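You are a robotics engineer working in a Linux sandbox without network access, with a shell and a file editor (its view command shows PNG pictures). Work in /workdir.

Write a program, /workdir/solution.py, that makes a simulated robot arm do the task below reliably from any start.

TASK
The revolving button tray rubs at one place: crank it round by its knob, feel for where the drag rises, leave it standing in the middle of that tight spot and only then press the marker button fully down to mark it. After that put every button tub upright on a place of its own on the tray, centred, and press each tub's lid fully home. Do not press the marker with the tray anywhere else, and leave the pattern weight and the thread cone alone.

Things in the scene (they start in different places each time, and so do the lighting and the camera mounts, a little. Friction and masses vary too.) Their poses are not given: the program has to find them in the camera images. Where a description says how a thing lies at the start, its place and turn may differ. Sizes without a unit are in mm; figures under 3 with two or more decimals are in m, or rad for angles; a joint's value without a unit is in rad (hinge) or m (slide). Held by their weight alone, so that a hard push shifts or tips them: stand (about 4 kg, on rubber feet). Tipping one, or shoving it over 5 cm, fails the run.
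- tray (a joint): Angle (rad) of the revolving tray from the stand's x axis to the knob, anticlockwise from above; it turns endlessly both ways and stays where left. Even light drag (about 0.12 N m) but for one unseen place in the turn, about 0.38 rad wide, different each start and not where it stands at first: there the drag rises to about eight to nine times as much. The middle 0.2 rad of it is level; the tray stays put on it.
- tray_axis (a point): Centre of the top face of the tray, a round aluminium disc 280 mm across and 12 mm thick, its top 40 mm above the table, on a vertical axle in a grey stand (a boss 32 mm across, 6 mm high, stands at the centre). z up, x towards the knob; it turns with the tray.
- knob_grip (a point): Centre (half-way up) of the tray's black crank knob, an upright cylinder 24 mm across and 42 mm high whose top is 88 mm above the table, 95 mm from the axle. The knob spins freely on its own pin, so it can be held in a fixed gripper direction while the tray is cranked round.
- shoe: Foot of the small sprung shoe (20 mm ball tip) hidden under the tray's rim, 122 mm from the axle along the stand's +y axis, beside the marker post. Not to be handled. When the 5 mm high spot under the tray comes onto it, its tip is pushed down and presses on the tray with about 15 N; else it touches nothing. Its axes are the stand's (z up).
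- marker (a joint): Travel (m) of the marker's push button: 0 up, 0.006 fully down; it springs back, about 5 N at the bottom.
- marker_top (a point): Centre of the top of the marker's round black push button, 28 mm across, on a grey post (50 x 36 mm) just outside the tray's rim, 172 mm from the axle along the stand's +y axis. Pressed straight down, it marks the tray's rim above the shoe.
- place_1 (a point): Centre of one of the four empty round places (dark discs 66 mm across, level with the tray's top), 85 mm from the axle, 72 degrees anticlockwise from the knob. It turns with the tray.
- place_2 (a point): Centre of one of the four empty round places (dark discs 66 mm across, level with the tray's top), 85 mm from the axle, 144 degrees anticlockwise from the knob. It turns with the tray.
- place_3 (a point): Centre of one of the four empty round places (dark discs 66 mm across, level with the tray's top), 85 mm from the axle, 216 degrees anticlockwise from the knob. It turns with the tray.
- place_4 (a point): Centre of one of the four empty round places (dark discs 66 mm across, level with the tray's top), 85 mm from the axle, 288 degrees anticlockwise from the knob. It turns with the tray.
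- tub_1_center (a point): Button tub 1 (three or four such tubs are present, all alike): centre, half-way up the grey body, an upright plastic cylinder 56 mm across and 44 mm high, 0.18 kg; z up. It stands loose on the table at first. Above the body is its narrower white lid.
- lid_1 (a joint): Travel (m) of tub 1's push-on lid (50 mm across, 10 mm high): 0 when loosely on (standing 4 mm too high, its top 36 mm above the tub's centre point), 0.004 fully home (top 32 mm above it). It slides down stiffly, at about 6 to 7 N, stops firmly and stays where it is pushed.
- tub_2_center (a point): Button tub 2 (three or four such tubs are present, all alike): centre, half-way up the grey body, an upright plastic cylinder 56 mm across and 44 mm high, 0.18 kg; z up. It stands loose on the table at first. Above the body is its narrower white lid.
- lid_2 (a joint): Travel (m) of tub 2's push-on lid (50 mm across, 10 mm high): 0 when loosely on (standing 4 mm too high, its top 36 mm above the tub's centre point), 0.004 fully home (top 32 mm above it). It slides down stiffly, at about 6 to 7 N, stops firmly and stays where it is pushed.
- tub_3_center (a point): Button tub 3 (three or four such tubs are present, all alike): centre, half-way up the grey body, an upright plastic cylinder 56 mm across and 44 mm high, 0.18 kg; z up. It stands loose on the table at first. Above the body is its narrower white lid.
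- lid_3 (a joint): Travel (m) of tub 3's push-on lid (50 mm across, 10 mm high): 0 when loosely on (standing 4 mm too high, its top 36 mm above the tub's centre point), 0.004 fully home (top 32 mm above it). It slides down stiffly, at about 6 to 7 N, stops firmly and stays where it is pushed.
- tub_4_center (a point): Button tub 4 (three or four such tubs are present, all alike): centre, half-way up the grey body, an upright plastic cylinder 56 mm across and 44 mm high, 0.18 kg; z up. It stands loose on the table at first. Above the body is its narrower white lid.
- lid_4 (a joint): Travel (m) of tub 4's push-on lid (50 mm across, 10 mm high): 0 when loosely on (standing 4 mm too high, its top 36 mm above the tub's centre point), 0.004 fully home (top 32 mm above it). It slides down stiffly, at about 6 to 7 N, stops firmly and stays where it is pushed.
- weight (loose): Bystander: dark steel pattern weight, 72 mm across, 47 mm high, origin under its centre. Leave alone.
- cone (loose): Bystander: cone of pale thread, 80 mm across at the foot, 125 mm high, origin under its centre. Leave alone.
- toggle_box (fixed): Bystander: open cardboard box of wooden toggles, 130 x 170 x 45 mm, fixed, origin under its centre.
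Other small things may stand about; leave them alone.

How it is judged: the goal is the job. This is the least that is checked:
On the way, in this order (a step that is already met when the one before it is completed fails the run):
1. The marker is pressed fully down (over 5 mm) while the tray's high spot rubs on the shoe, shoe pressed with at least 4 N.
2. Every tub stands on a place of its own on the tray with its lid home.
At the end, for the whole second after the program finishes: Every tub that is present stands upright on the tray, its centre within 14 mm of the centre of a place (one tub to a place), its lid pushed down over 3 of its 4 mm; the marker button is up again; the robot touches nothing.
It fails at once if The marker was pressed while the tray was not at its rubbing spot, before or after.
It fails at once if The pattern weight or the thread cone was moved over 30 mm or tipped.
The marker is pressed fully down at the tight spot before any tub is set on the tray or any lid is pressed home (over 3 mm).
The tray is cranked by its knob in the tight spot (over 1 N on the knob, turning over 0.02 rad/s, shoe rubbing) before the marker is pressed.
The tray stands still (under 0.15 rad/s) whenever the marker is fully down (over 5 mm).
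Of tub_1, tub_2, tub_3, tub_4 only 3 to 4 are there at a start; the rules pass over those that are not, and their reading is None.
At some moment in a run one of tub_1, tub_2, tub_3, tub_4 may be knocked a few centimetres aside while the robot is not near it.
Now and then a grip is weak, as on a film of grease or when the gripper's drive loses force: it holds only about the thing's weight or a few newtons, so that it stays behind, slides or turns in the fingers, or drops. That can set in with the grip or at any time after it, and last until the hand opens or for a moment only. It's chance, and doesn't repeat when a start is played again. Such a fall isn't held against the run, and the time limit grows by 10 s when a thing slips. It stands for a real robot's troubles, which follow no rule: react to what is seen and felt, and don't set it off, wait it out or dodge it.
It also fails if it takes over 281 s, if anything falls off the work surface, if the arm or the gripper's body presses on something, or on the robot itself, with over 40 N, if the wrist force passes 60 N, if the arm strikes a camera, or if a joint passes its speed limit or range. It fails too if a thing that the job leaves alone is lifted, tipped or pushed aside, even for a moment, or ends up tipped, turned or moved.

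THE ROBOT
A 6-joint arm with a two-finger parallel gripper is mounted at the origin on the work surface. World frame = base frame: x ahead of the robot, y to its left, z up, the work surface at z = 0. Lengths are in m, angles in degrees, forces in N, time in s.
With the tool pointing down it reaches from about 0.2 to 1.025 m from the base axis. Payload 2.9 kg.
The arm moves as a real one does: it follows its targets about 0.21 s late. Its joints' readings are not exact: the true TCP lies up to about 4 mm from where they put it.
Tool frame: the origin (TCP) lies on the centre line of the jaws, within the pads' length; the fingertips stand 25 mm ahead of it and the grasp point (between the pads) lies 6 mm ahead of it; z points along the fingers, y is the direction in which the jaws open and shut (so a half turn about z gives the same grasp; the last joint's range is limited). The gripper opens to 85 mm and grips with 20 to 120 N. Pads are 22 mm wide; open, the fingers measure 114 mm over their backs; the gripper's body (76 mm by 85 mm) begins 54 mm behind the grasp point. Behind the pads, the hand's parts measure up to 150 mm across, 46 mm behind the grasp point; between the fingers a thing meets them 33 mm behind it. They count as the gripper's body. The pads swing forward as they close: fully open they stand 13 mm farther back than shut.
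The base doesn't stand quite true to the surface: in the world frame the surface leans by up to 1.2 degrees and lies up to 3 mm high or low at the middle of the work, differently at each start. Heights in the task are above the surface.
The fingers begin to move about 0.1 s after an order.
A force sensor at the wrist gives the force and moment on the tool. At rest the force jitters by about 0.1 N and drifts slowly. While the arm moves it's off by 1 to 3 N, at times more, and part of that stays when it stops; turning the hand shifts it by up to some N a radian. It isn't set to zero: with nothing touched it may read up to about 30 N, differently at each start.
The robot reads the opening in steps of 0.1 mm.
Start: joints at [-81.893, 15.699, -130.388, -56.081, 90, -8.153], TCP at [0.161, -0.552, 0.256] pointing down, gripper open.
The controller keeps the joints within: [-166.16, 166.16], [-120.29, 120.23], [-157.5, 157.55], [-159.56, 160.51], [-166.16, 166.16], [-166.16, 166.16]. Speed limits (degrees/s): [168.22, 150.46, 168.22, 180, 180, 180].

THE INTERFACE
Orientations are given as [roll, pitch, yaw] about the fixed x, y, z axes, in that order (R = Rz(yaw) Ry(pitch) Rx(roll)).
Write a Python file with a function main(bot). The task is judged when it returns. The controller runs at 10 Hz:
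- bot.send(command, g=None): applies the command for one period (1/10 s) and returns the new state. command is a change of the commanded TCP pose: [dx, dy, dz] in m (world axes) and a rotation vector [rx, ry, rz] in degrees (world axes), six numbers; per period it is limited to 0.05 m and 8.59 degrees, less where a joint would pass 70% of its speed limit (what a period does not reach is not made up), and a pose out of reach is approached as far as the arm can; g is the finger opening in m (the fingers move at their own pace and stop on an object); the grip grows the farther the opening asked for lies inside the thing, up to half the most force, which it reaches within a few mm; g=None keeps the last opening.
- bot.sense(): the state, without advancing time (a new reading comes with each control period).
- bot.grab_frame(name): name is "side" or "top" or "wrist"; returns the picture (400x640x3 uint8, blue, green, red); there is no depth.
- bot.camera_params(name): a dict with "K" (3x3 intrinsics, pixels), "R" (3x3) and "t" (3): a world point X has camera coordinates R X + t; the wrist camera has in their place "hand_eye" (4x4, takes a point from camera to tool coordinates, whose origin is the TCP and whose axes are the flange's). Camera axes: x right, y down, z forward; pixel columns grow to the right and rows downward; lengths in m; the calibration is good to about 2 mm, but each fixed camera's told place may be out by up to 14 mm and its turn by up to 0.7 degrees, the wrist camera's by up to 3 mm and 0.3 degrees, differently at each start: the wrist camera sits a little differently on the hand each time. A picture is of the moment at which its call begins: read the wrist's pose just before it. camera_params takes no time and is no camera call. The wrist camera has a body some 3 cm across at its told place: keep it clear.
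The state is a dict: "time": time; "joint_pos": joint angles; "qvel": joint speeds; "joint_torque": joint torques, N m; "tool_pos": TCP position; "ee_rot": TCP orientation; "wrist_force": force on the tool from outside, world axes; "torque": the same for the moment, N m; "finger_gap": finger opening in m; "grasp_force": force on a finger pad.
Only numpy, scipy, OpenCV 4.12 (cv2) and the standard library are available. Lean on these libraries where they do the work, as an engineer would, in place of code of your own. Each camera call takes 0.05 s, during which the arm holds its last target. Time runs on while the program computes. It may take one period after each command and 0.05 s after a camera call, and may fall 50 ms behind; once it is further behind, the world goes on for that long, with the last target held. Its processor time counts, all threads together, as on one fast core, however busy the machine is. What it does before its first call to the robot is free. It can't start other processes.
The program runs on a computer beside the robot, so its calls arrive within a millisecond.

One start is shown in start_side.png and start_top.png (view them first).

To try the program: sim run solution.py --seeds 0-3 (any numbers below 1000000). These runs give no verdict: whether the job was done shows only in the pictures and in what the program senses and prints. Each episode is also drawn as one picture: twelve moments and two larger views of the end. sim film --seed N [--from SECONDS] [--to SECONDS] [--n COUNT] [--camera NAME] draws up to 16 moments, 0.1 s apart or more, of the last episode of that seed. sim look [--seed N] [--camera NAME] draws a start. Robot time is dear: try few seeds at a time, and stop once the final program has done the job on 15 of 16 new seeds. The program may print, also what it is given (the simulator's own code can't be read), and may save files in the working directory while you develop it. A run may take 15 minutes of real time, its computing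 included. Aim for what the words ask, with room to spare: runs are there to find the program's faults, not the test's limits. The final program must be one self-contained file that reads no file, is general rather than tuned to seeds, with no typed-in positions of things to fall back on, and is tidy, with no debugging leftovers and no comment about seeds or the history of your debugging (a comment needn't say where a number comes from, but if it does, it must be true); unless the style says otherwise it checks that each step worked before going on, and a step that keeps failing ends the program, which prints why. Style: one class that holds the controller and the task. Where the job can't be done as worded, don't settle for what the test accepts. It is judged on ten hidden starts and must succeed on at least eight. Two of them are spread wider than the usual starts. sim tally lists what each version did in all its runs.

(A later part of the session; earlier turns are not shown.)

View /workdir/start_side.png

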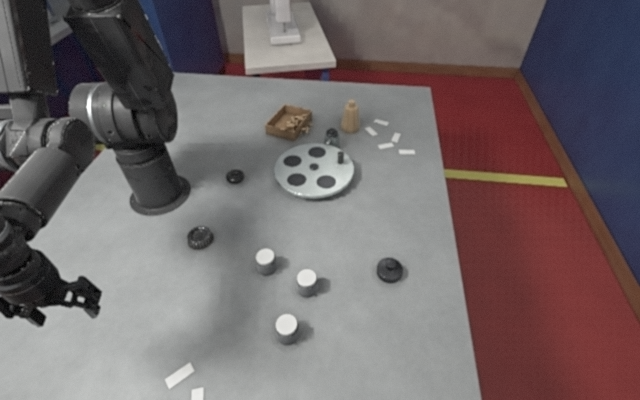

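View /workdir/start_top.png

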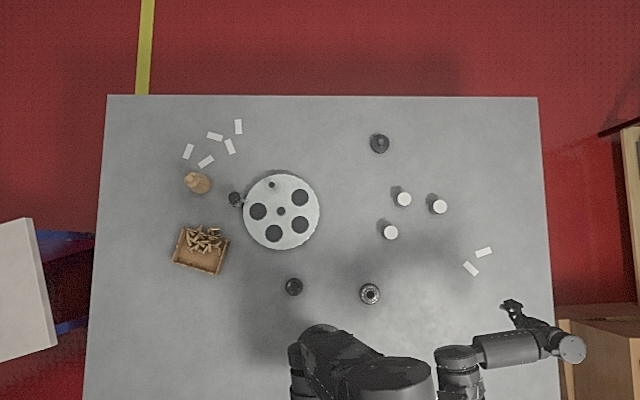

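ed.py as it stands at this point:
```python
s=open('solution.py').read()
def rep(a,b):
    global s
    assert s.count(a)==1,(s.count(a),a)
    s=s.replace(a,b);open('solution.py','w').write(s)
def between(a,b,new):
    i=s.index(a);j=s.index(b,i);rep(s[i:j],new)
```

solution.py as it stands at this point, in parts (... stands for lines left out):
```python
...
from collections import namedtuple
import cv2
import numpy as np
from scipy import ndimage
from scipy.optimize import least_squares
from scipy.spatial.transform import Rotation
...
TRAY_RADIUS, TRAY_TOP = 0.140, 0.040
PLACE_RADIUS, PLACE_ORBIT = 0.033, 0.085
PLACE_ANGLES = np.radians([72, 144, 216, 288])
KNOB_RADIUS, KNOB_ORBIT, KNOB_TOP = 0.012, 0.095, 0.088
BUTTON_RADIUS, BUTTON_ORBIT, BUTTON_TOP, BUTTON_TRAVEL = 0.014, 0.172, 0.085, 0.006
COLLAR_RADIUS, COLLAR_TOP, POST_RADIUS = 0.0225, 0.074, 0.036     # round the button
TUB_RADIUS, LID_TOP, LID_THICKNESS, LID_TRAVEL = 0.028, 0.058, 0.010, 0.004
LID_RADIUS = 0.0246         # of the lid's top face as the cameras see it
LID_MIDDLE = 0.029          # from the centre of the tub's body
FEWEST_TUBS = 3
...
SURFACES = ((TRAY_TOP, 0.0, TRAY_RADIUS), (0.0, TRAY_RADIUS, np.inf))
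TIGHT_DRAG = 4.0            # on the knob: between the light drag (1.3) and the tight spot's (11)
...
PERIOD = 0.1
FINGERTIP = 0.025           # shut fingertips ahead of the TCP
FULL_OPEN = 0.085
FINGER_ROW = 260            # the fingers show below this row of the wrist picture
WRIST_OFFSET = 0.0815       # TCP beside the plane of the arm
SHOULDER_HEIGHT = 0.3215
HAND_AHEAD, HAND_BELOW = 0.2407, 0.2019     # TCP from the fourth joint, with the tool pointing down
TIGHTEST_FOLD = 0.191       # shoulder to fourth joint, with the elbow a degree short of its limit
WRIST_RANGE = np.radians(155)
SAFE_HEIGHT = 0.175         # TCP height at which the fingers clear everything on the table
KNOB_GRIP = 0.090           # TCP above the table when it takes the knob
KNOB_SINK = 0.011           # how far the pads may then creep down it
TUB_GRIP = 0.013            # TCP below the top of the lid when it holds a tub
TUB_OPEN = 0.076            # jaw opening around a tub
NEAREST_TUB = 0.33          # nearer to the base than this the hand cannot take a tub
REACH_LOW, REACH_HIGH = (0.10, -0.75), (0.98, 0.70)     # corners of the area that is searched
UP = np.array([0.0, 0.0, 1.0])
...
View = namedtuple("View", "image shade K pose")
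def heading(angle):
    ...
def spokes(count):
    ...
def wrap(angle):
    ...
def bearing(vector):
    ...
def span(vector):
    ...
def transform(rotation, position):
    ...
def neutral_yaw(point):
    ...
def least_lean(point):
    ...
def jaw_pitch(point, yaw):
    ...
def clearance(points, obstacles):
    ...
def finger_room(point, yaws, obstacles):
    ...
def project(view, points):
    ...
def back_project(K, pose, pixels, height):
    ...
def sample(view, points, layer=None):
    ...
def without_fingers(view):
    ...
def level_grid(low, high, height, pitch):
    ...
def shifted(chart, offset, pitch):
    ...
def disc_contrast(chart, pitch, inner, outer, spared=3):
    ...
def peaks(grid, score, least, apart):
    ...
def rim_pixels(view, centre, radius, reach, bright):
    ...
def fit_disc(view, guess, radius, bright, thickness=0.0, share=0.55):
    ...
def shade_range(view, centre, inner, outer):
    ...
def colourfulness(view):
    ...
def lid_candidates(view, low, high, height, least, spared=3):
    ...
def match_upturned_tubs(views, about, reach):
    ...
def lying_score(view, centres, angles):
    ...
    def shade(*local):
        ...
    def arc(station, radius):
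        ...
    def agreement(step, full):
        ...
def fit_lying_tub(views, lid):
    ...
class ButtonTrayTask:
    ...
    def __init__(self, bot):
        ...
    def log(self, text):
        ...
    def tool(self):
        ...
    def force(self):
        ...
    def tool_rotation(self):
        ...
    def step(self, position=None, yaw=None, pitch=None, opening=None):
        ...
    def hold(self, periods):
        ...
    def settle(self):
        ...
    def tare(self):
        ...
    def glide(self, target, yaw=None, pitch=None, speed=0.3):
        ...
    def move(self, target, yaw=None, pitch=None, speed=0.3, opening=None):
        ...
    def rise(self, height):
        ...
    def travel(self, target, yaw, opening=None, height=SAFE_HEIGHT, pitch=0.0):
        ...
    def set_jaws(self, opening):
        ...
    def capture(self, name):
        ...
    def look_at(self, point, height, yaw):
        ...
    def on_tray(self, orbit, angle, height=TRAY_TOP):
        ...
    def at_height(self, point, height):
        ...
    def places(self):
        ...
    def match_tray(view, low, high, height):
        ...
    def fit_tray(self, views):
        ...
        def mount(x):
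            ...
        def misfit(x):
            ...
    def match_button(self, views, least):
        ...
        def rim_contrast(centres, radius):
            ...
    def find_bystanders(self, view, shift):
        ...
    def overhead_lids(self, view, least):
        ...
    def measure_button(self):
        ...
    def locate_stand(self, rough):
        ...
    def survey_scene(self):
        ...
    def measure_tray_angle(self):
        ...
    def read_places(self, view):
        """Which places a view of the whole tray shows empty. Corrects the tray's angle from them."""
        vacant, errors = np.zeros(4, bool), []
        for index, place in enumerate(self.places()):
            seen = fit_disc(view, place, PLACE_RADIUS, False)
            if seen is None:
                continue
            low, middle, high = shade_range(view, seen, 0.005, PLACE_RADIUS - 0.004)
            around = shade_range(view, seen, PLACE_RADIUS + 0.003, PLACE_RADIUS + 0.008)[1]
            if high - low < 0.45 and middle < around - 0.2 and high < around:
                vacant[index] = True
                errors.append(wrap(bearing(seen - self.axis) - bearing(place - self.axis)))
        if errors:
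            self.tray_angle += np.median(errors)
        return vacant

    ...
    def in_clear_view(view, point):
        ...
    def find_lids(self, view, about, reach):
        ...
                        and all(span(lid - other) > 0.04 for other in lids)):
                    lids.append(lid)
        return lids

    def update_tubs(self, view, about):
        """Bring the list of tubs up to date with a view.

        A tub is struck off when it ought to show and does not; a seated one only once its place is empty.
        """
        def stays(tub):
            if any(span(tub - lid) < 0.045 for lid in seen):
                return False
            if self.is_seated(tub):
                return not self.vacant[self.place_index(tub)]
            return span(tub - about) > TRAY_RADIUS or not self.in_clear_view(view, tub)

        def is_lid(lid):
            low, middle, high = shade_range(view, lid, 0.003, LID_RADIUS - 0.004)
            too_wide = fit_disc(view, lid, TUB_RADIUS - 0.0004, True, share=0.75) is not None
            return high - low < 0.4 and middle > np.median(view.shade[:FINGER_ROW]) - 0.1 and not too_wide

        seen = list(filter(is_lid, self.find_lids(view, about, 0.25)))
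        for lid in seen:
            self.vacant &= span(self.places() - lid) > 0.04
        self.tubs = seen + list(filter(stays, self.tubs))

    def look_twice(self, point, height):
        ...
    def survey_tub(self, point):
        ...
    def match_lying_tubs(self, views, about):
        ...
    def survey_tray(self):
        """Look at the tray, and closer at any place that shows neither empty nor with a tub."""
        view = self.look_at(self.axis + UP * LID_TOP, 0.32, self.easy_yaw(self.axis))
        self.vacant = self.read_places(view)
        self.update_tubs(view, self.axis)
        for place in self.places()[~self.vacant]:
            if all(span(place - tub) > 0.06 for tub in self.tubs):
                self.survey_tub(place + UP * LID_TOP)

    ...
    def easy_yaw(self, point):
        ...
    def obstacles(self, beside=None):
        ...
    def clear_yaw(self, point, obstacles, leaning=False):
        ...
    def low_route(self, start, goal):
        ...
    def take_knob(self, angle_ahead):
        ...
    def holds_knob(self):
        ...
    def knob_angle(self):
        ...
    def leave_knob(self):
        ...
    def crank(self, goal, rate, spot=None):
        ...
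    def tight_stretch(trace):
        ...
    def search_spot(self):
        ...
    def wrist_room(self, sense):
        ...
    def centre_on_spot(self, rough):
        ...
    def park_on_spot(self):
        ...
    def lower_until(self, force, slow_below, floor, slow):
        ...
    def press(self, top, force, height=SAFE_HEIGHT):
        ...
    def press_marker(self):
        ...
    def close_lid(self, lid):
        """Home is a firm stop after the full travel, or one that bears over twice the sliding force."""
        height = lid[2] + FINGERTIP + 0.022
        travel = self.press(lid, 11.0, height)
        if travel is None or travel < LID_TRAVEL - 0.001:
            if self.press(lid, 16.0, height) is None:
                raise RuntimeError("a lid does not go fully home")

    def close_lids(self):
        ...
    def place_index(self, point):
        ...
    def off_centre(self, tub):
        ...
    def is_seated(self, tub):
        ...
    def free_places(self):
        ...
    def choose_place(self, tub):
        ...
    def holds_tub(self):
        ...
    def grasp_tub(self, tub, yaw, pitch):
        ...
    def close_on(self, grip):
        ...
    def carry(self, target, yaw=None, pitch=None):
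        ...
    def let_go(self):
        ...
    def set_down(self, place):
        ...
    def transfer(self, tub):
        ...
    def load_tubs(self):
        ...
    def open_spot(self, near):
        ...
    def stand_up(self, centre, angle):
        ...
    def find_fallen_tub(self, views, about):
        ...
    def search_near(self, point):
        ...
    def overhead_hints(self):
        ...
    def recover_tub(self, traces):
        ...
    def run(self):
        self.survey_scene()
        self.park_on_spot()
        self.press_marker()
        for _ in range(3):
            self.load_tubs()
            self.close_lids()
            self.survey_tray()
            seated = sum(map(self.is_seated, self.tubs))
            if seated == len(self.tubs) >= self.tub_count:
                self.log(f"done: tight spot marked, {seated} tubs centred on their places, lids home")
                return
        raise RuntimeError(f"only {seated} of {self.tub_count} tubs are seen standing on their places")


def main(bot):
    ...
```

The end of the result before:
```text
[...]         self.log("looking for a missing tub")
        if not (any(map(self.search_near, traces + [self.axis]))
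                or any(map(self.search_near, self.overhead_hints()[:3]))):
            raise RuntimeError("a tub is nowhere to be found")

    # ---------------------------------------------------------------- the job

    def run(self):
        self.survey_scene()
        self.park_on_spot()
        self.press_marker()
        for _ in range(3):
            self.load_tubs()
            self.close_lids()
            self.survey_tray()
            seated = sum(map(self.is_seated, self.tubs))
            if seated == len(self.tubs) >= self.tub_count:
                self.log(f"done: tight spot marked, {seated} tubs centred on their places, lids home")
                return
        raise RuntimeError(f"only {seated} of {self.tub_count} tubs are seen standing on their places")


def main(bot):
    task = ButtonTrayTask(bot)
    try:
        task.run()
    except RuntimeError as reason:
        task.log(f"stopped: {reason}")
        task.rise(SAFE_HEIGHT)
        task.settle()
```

```bash
cd /workdir; python3 - <<'E'
from ed import rep,between
between("        for place in self.places()[~self.vacant]:","    # ------",'''        for index, place in enumerate(self.places()):
            closer = self.look_twice(place + UP * LID_TOP, 0.22)
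            while not self.vacant[index] and all(span(place - tub) > 0.06 for tub in self.tubs):
                view = next(closer, None)
                if view is None:
                    break
                self.vacant[index] = self.read_places(view)[index]
                self.update_tubs(view, place)

''')
rep("                return not self.vacant[self.place_index(tub)]\n","""                knocked = any(span(tub - lid) < 0.07 and not self.is_seated(lid) for lid in seen)
                return not (knocked or self.vacant[self.place_index(tub)])
""")
rep("        A tub is struck off when it ought to show and does not; a seated one only once its place is empty.","        A tub is struck off when it ought to show and does not; a seated one only if its place is\n        empty or it shows beside the place.")
between('        """Home is a firm','    # ------','''        """Press a lid; whether it stops firmly after its full travel or bears over twice its sliding force."""
        height = lid[2] + FINGERTIP + 0.022
        travel = self.press(lid, 11.0, height)
        if travel is None:
            return False
        return travel > LID_TRAVEL - 0.001 or self.press(lid, 16.0, height) is not None

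    def close_lids(self):
        for lid in sorted(filter(self.is_seated, self.tubs), key=self.place_index):
            if not self.closed[self.place_index(lid)]:
                self.closed[self.place_index(lid)] = self.close_lid(lid)

''')
between("            seated = sum(map","\n\ndef main",'''            ready = sum(self.is_seated(tub) and self.closed[self.place_index(tub)] for tub in self.tubs)
            if ready == len(self.tubs) >= self.tub_count:
                self.log(f"done: tight spot marked, {ready} tubs centred on their places, lids home")
                return
        raise RuntimeError(f"only {ready} of {self.tub_count} tubs stand on their places with their lids home")
''')
E
md5sum solution.py; sim run solution.py --seeds 200-207 > f1.txt; grep -E 'seed.*(ran|stopped)|peaks|done|stopped|not |missing|slid|fallen|broken|Error|middle|Warn' f1.txt
```

```text
8eab72ab465e0d5b5d44b4a1cb5fd788  solution.py
seed 200: ran (151.94 s, 1.49 s of it while the program computed)
  peaks (forces smoothed over 0.04 s; joint_speed as a share of its limit): {'wrist_N': 19.32, 'joint_speed': 0.48}
    [ 52.5 s] tight spot's middle at 2.708 rad, tray left at 2.687 rad, stand turned by -0.010 rad
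    [150.5 s] done: tight spot marked, 3 tubs centred on their places, lids home
seed 201: ran (188.49 s, 1.59 s of it while the program computed)
  peaks (forces smoothed over 0.04 s; joint_speed as a share of its limit): {'wrist_N': 19.23, 'joint_speed': 0.46}
    [ 52.6 s] tight spot's middle at 3.203 rad, tray left at 3.192 rad, stand turned by -0.005 rad
    [187.1 s] done: tight spot marked, 4 tubs centred on their places, lids home
seed 202: ran (191.25 s, 1.45 s of it while the program computed)
  peaks (forces smoothed over 0.04 s; joint_speed as a share of its limit): {'wrist_N': 17.81, 'joint_speed': 0.47}
    [ 54.8 s] tight spot's middle at 3.593 rad, tray left at 3.586 rad, stand turned by 0.000 rad
    [189.8 s] done: tight spot marked, 4 tubs centred on their places, lids home
seed 203: ran (169.54 s, 1.34 s of it while the program computed)
  peaks (forces smoothed over 0.04 s; joint_speed as a share of its limit): {'wrist_N': 18.89, 'joint_speed': 0.42}
    [ 41.1 s] tight spot's middle at 1.543 rad, tray left at 1.533 rad, stand turned by -0.005 rad
    [168.1 s] done: tight spot marked, 4 tubs centred on their places, lids home
seed 204: ran (162.5 s, 1.1 s of it while the program computed)
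  peaks (forces smoothed over 0.04 s; joint_speed as a share of its limit): {'wrist_N': 20.07, 'joint_speed': 0.47}
    [ 58.8 s] tight spot's middle at 4.099 rad, tray left at 4.094 rad, stand turned by 0.000 rad
    [161.1 s] done: tight spot marked, 3 tubs centred on their places, lids home
seed 205: ran (194.98 s, 1.43 s of it while the program computed)
  peaks (forces smoothed over 0.04 s; joint_speed as a share of its limit): {'wrist_N': 19.22, 'joint_speed': 0.47}
    [ 57.1 s] tight spot's middle at 4.326 rad, tray left at 4.299 rad, stand turned by 0.005 rad
    [193.5 s] done: tight spot marked, 4 tubs centred on their places, lids home
seed 206: ran (216.99 s, 3.19 s of it while the program computed)
  peaks (forces smoothed over 0.04 s; joint_speed as a share of its limit): {'wrist_N': 18.09, 'joint_speed': 0.47}
    [ 55.2 s] tight spot's middle at 4.553 rad, tray left at 4.537 rad, stand turned by -0.011 rad
    [ 89.7 s] looking for a missing tub
    [164.1 s] looking for a missing tub
    [215.6 s] done: tight spot marked, 4 tubs centred on their places, lids home
seed 207: ran (145.87 s, 1.32 s of it while the program computed)
  peaks (forces smoothed over 0.04 s; joint_speed as a share of its limit): {'wrist_N': 17.89, 'joint_speed': 0.43}
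    [ 44.7 s] tight spot's middle at 3.344 rad, tray left at 3.324 rad, stand turned by -0.005 rad
    [144.5 s] done: tight spot marked, 3 tubs centred on their places, lids home
```

```bash
cd /workdir; sim run solution.py --seeds 208-215 > f2.txt; grep -E 'seed.*(ran|stopped)|peaks|done|stopped|not |missing|slid|fallen|broken|Error|middle|Warn|after all' f2.txt; sed -n '/^seed 206: /,/^seed 207: /p' f1.txt; python3 - <<'E'
import re,cv2,numpy as np
t=open('f1.txt').read()+open('f2.txt').read()
I=[]
for sd,f in re.findall(r'seed (\d+) drawn, picture: (\S+)',t):
    im=cv2.resize(cv2.imread(f)[675:],(640,240),interpolation=cv2.INTER_AREA);cv2.putText(im,sd,(5,30),0,.7,(0,255,255),2);I.append(im)
while len(I)%3:I.append(I[0]*0)
cv2.imwrite('m.png',np.vstack([np.hstack(I[i:i+3]) for i in range(0,len(I),3)]))
print(sorted(map(float,re.findall(r'pressed ([\d.]+)',t))));print(max(float(x) for l in re.findall(r'are ([\d., ]+) mm',t) for x in l.split(',')))
E
```

View /workdir/m.png

```text
seed 208: ran (148.55 s, 1.1 s of it while the program computed)
  peaks (forces smoothed over 0.04 s; joint_speed as a share of its limit): {'wrist_N': 18.09, 'joint_speed': 0.43}
    [ 40.8 s] tight spot's middle at 2.114 rad, tray left at 2.091 rad, stand turned by -0.021 rad
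    [147.1 s] done: tight spot marked, 3 tubs centred on their places, lids home
seed 209: ran (149.93 s, 1.08 s of it while the program computed)
  peaks (forces smoothed over 0.04 s; joint_speed as a share of its limit): {'wrist_N': 18.86, 'joint_speed': 0.45}
    [ 42.8 s] tight spot's middle at 1.822 rad, tray left at 1.814 rad, stand turned by 0.000 rad
    [148.5 s] done: tight spot marked, 3 tubs centred on their places, lids home
seed 210: ran (158.81 s, 1.01 s of it while the program computed)
  peaks (forces smoothed over 0.04 s; joint_speed as a share of its limit): {'wrist_N': 19.99, 'joint_speed': 0.47}
    [ 55.2 s] tight spot's middle at 3.045 rad, tray left at 3.036 rad, stand turned by -0.005 rad
    [157.5 s] done: tight spot marked, 3 tubs centred on their places, lids home
seed 211: ran (136.82 s, 1.17 s of it while the program computed)
  peaks (forces smoothed over 0.04 s; joint_speed as a share of its limit): {'wrist_N': 19.98, 'joint_speed': 0.43}
    [ 37.7 s] tight spot's middle at 1.409 rad, tray left at 1.399 rad, stand turned by 0.011 rad
    [135.4 s] done: tight spot marked, 3 tubs centred on their places, lids home
seed 212: ran (198.82 s, 1.18 s of it while the program computed)
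  peaks (forces smoothed over 0.04 s; joint_speed as a share of its limit): {'wrist_N': 19.25, 'joint_speed': 0.47}
    [ 58.4 s] tight spot's middle at 4.842 rad, tray left at 4.822 rad, stand turned by 0.010 rad
    [197.4 s] done: tight spot marked, 4 tubs centred on their places, lids home
seed 213: ran (176.87 s, 1.07 s of it while the program computed)
  peaks (forces smoothed over 0.04 s; joint_speed as a share of its limit): {'wrist_N': 23.32, 'joint_speed': 0.45}
    [ 40.5 s] tight spot's middle at 1.795 rad, tray left at 1.791 rad, stand turned by 0.000 rad
    [175.5 s] done: tight spot marked, 4 tubs centred on their places, lids home
seed 214: ran (149.77 s, 1.12 s of it while the program computed)
  peaks (forces smoothed over 0.04 s; joint_speed as a share of its limit): {'wrist_N': 20.61, 'joint_speed': 0.44}
    [ 48.1 s] tight spot's middle at 2.294 rad, tray left at 2.278 rad, stand turned by -0.005 rad
    [148.3 s] done: tight spot marked, 3 tubs centred on their places, lids home
seed 215: ran (150.24 s, 1.09 s of it while the program computed)
  peaks (forces smoothed over 0.04 s; joint_speed as a share of its limit): {'wrist_N': 21.28, 'joint_speed': 0.43}
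    [ 50.5 s] tight spot's middle at 5.138 rad, tray left at 5.143 rad, stand turned by -0.005 rad
    [148.8 s] done: tight spot marked, 3 tubs centred on their places, lids home
seed 206: ran (216.99 s, 3.19 s of it while the program computed)
  peaks (forces smoothed over 0.04 s; joint_speed as a share of its limit): {'wrist_N': 18.09, 'joint_speed': 0.47}
  printed:
    [ 11.2 s] tray at [0.601 0.078 0.036], marker at [0.618 0.247 0.082]
    [ 11.2 s] 4 tubs seen
    [ 43.3 s] drag of 9.1 N from 4.420 to 4.719 rad
    [ 48.0 s] drag of 8.4 N from 4.386 to 4.687 rad
    [ 55.2 s] tight spot's middle at 4.553 rad, tray left at 4.537 rad, stand turned by -0.011 rad
    [ 63.0 s] pressed 6.6 mm down, ending at 12.9 N
    [ 89.7 s] tub set down; those on the tray are  mm off centre
    [ 89.7 s] looking for a missing tub
    [114.0 s] tub set down; those on the tray are 1.4, 1.0 mm off centre
    [136.1 s] tub set down; those on the tray are 0.8, 0.8, 3.6 mm off centre
    [164.1 s] tub set down; those on the tray are 2.3, 1.2, 1.3 mm off centre
    [164.1 s] looking for a missing tub
    [189.8 s] pressed 4.1 mm down, ending at 13.3 N
    [197.6 s] pressed 3.9 mm down, ending at 13.2 N
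    [206.0 s] pressed 4.0 mm down, ending at 12.3 N
    [213.2 s] pressed 3.3 mm down, ending at 14.8 N
    [215.6 s] done: tight spot marked, 4 tubs centred on their places, lids home
seed 207: ran (145.87 s, 1.32 s of it while the program computed)
[3.2, 3.3, 3.3, 3.3, 3.3, 3.3, 3.4, 3.4, 3.4, 3.4, 3.5, 3.5, 3.5, 3.6, 3.6, 3.6, 3.6, 3.6, 3.6, 3.6, 3.7, 3.8, 3.8, 3.8, 3.8, 3.8, 3.9, 3.9, 3.9, 3.9, 3.9, 3.9, 4.0, 4.0, 4.0, 4.0, 4.0, 4.1, 4.1, 4.1, 4.1, 4.1, 4.2, 4.2, 4.3, 4.3, 4.3, 4.4, 4.4, 4.4, 4.5, 4.5, 4.5, 4.6, 4.6, 6.3, 6.3, 6.4, 6.4, 6.4, 6.5, 6.5, 6.5, 6.5, 6.5, 6.5, 6.5, 6.6, 6.6, 6.6, 6.6]
3.6
```

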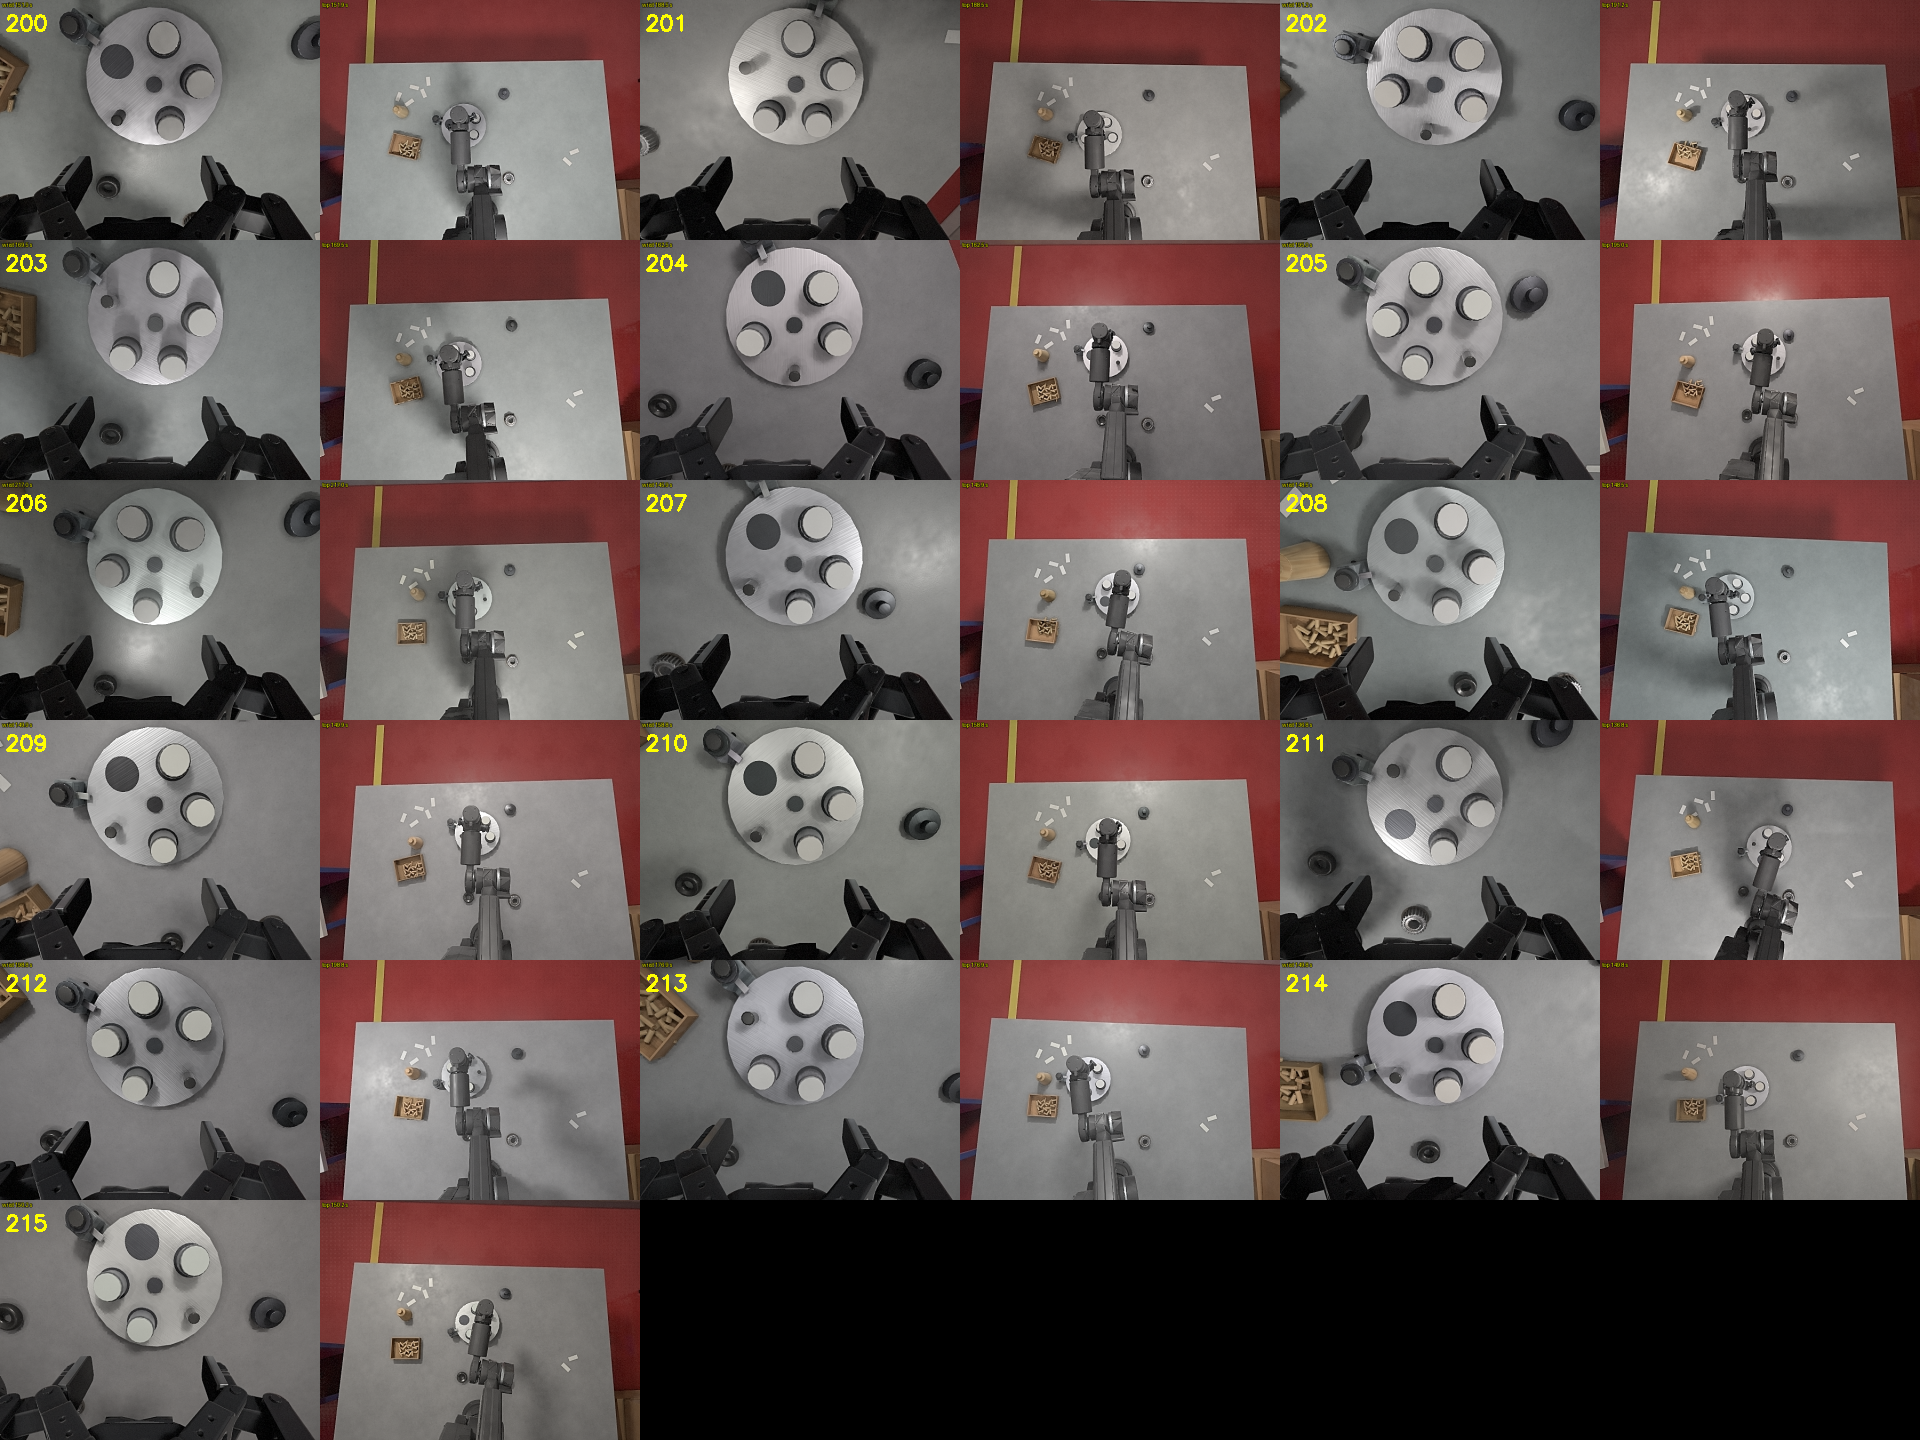

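```bash
cd /workdir; cp $(grep 'seed 214 drawn' f2.txt | awk '{print $NF}') m.png; mkdir -p dev; mv base.py dbg*.py ed.py inj.py off*.py p[clv].py probe.py t[1abc].py vis*.py *.txt m1.png m2.png f106.png d dev/; rm -rf __pycache__; md5sum solution.py; grep -n -i -E 'seed|pickle|open\(|debug' solution.py; sim tally | tail -30
```

View /workdir/m.png

```text
8eab72ab465e0d5b5d44b4a1cb5fd788  solution.py
versions 1-9: 17 runs
version 10, tb.py: 1 runs, on seeds 13; peak wrist force 34 N, highest fall 41 mm, largest shift of a thing to be left alone 0 mm
version 11, tc.py: 2 runs, on seeds 8,27; peak wrist force 69 N, highest fall 66 mm, largest shift of a thing to be left alone 0 mm
version 12, tb.py: 2 runs, on seeds 13,20; peak wrist force 29 N, highest fall 44 mm, largest shift of a thing to be left alone 0 mm
version 13, tc.py: 4 runs, on seeds 8,27,30,39; peak wrist force 34 N, highest fall 23 mm, largest shift of a thing to be left alone 0 mm
version 14, dbg.py: 2 runs, on seeds 23,37; peak wrist force 36 N, highest fall 0 mm, largest shift of a thing to be left alone 0 mm
version 15, tc.py: 2 runs, on seeds 8,39; peak wrist force 32 N, highest fall 17 mm, largest shift of a thing to be left alone 0 mm
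version 16, solution.py: 8 runs, on seeds 100-107; peak wrist force 57 N, highest fall 0 mm, largest shift of a thing to be left alone 0 mm
version 17, ta.py: 3 runs, on seeds 103,105-106; peak wrist force 51 N, highest fall 0 mm, largest shift of a thing to be left alone 0 mm
version 18, dbg.py: 4 runs, on seeds 103,105-107; peak wrist force 22 N, highest fall 0 mm, largest shift of a thing to be left alone 0 mm
version 19, ta.py: 1 runs, on seeds 106; peak wrist force 16 N, highest fall 0 mm, largest shift of a thing to be left alone 0 mm
version 20, ta.py: 1 runs, on seeds 106; peak wrist force 16 N, highest fall 0 mm, largest shift of a thing to be left alone 0 mm
version 21, solution.py as it stands: 16 runs, on seeds 200-215; peak wrist force 23 N, highest fall 0 mm, largest shift of a thing to be left alone 0 mm
```

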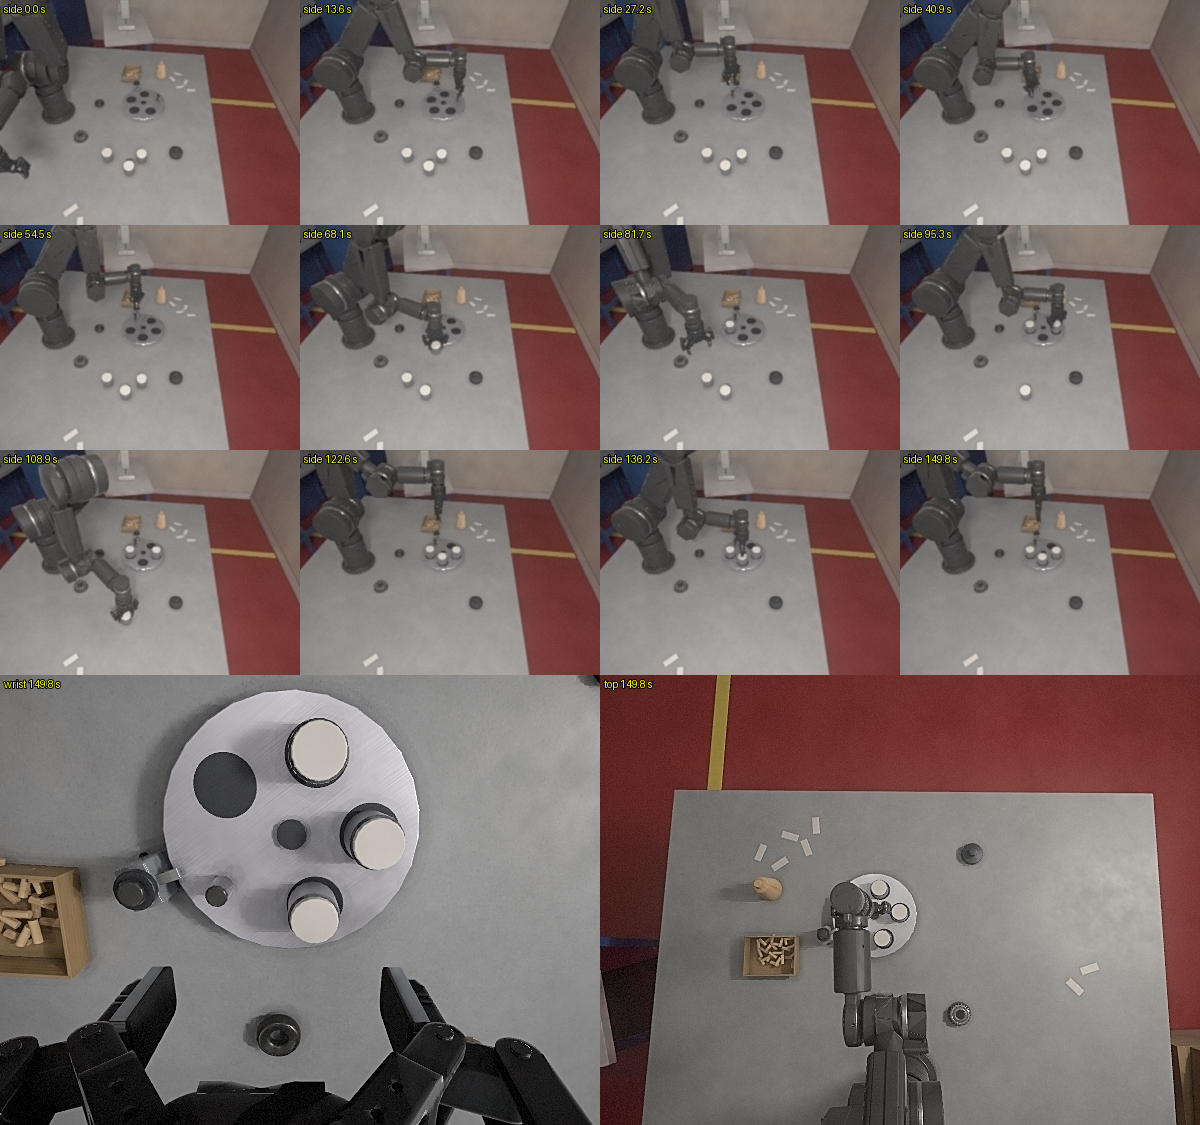

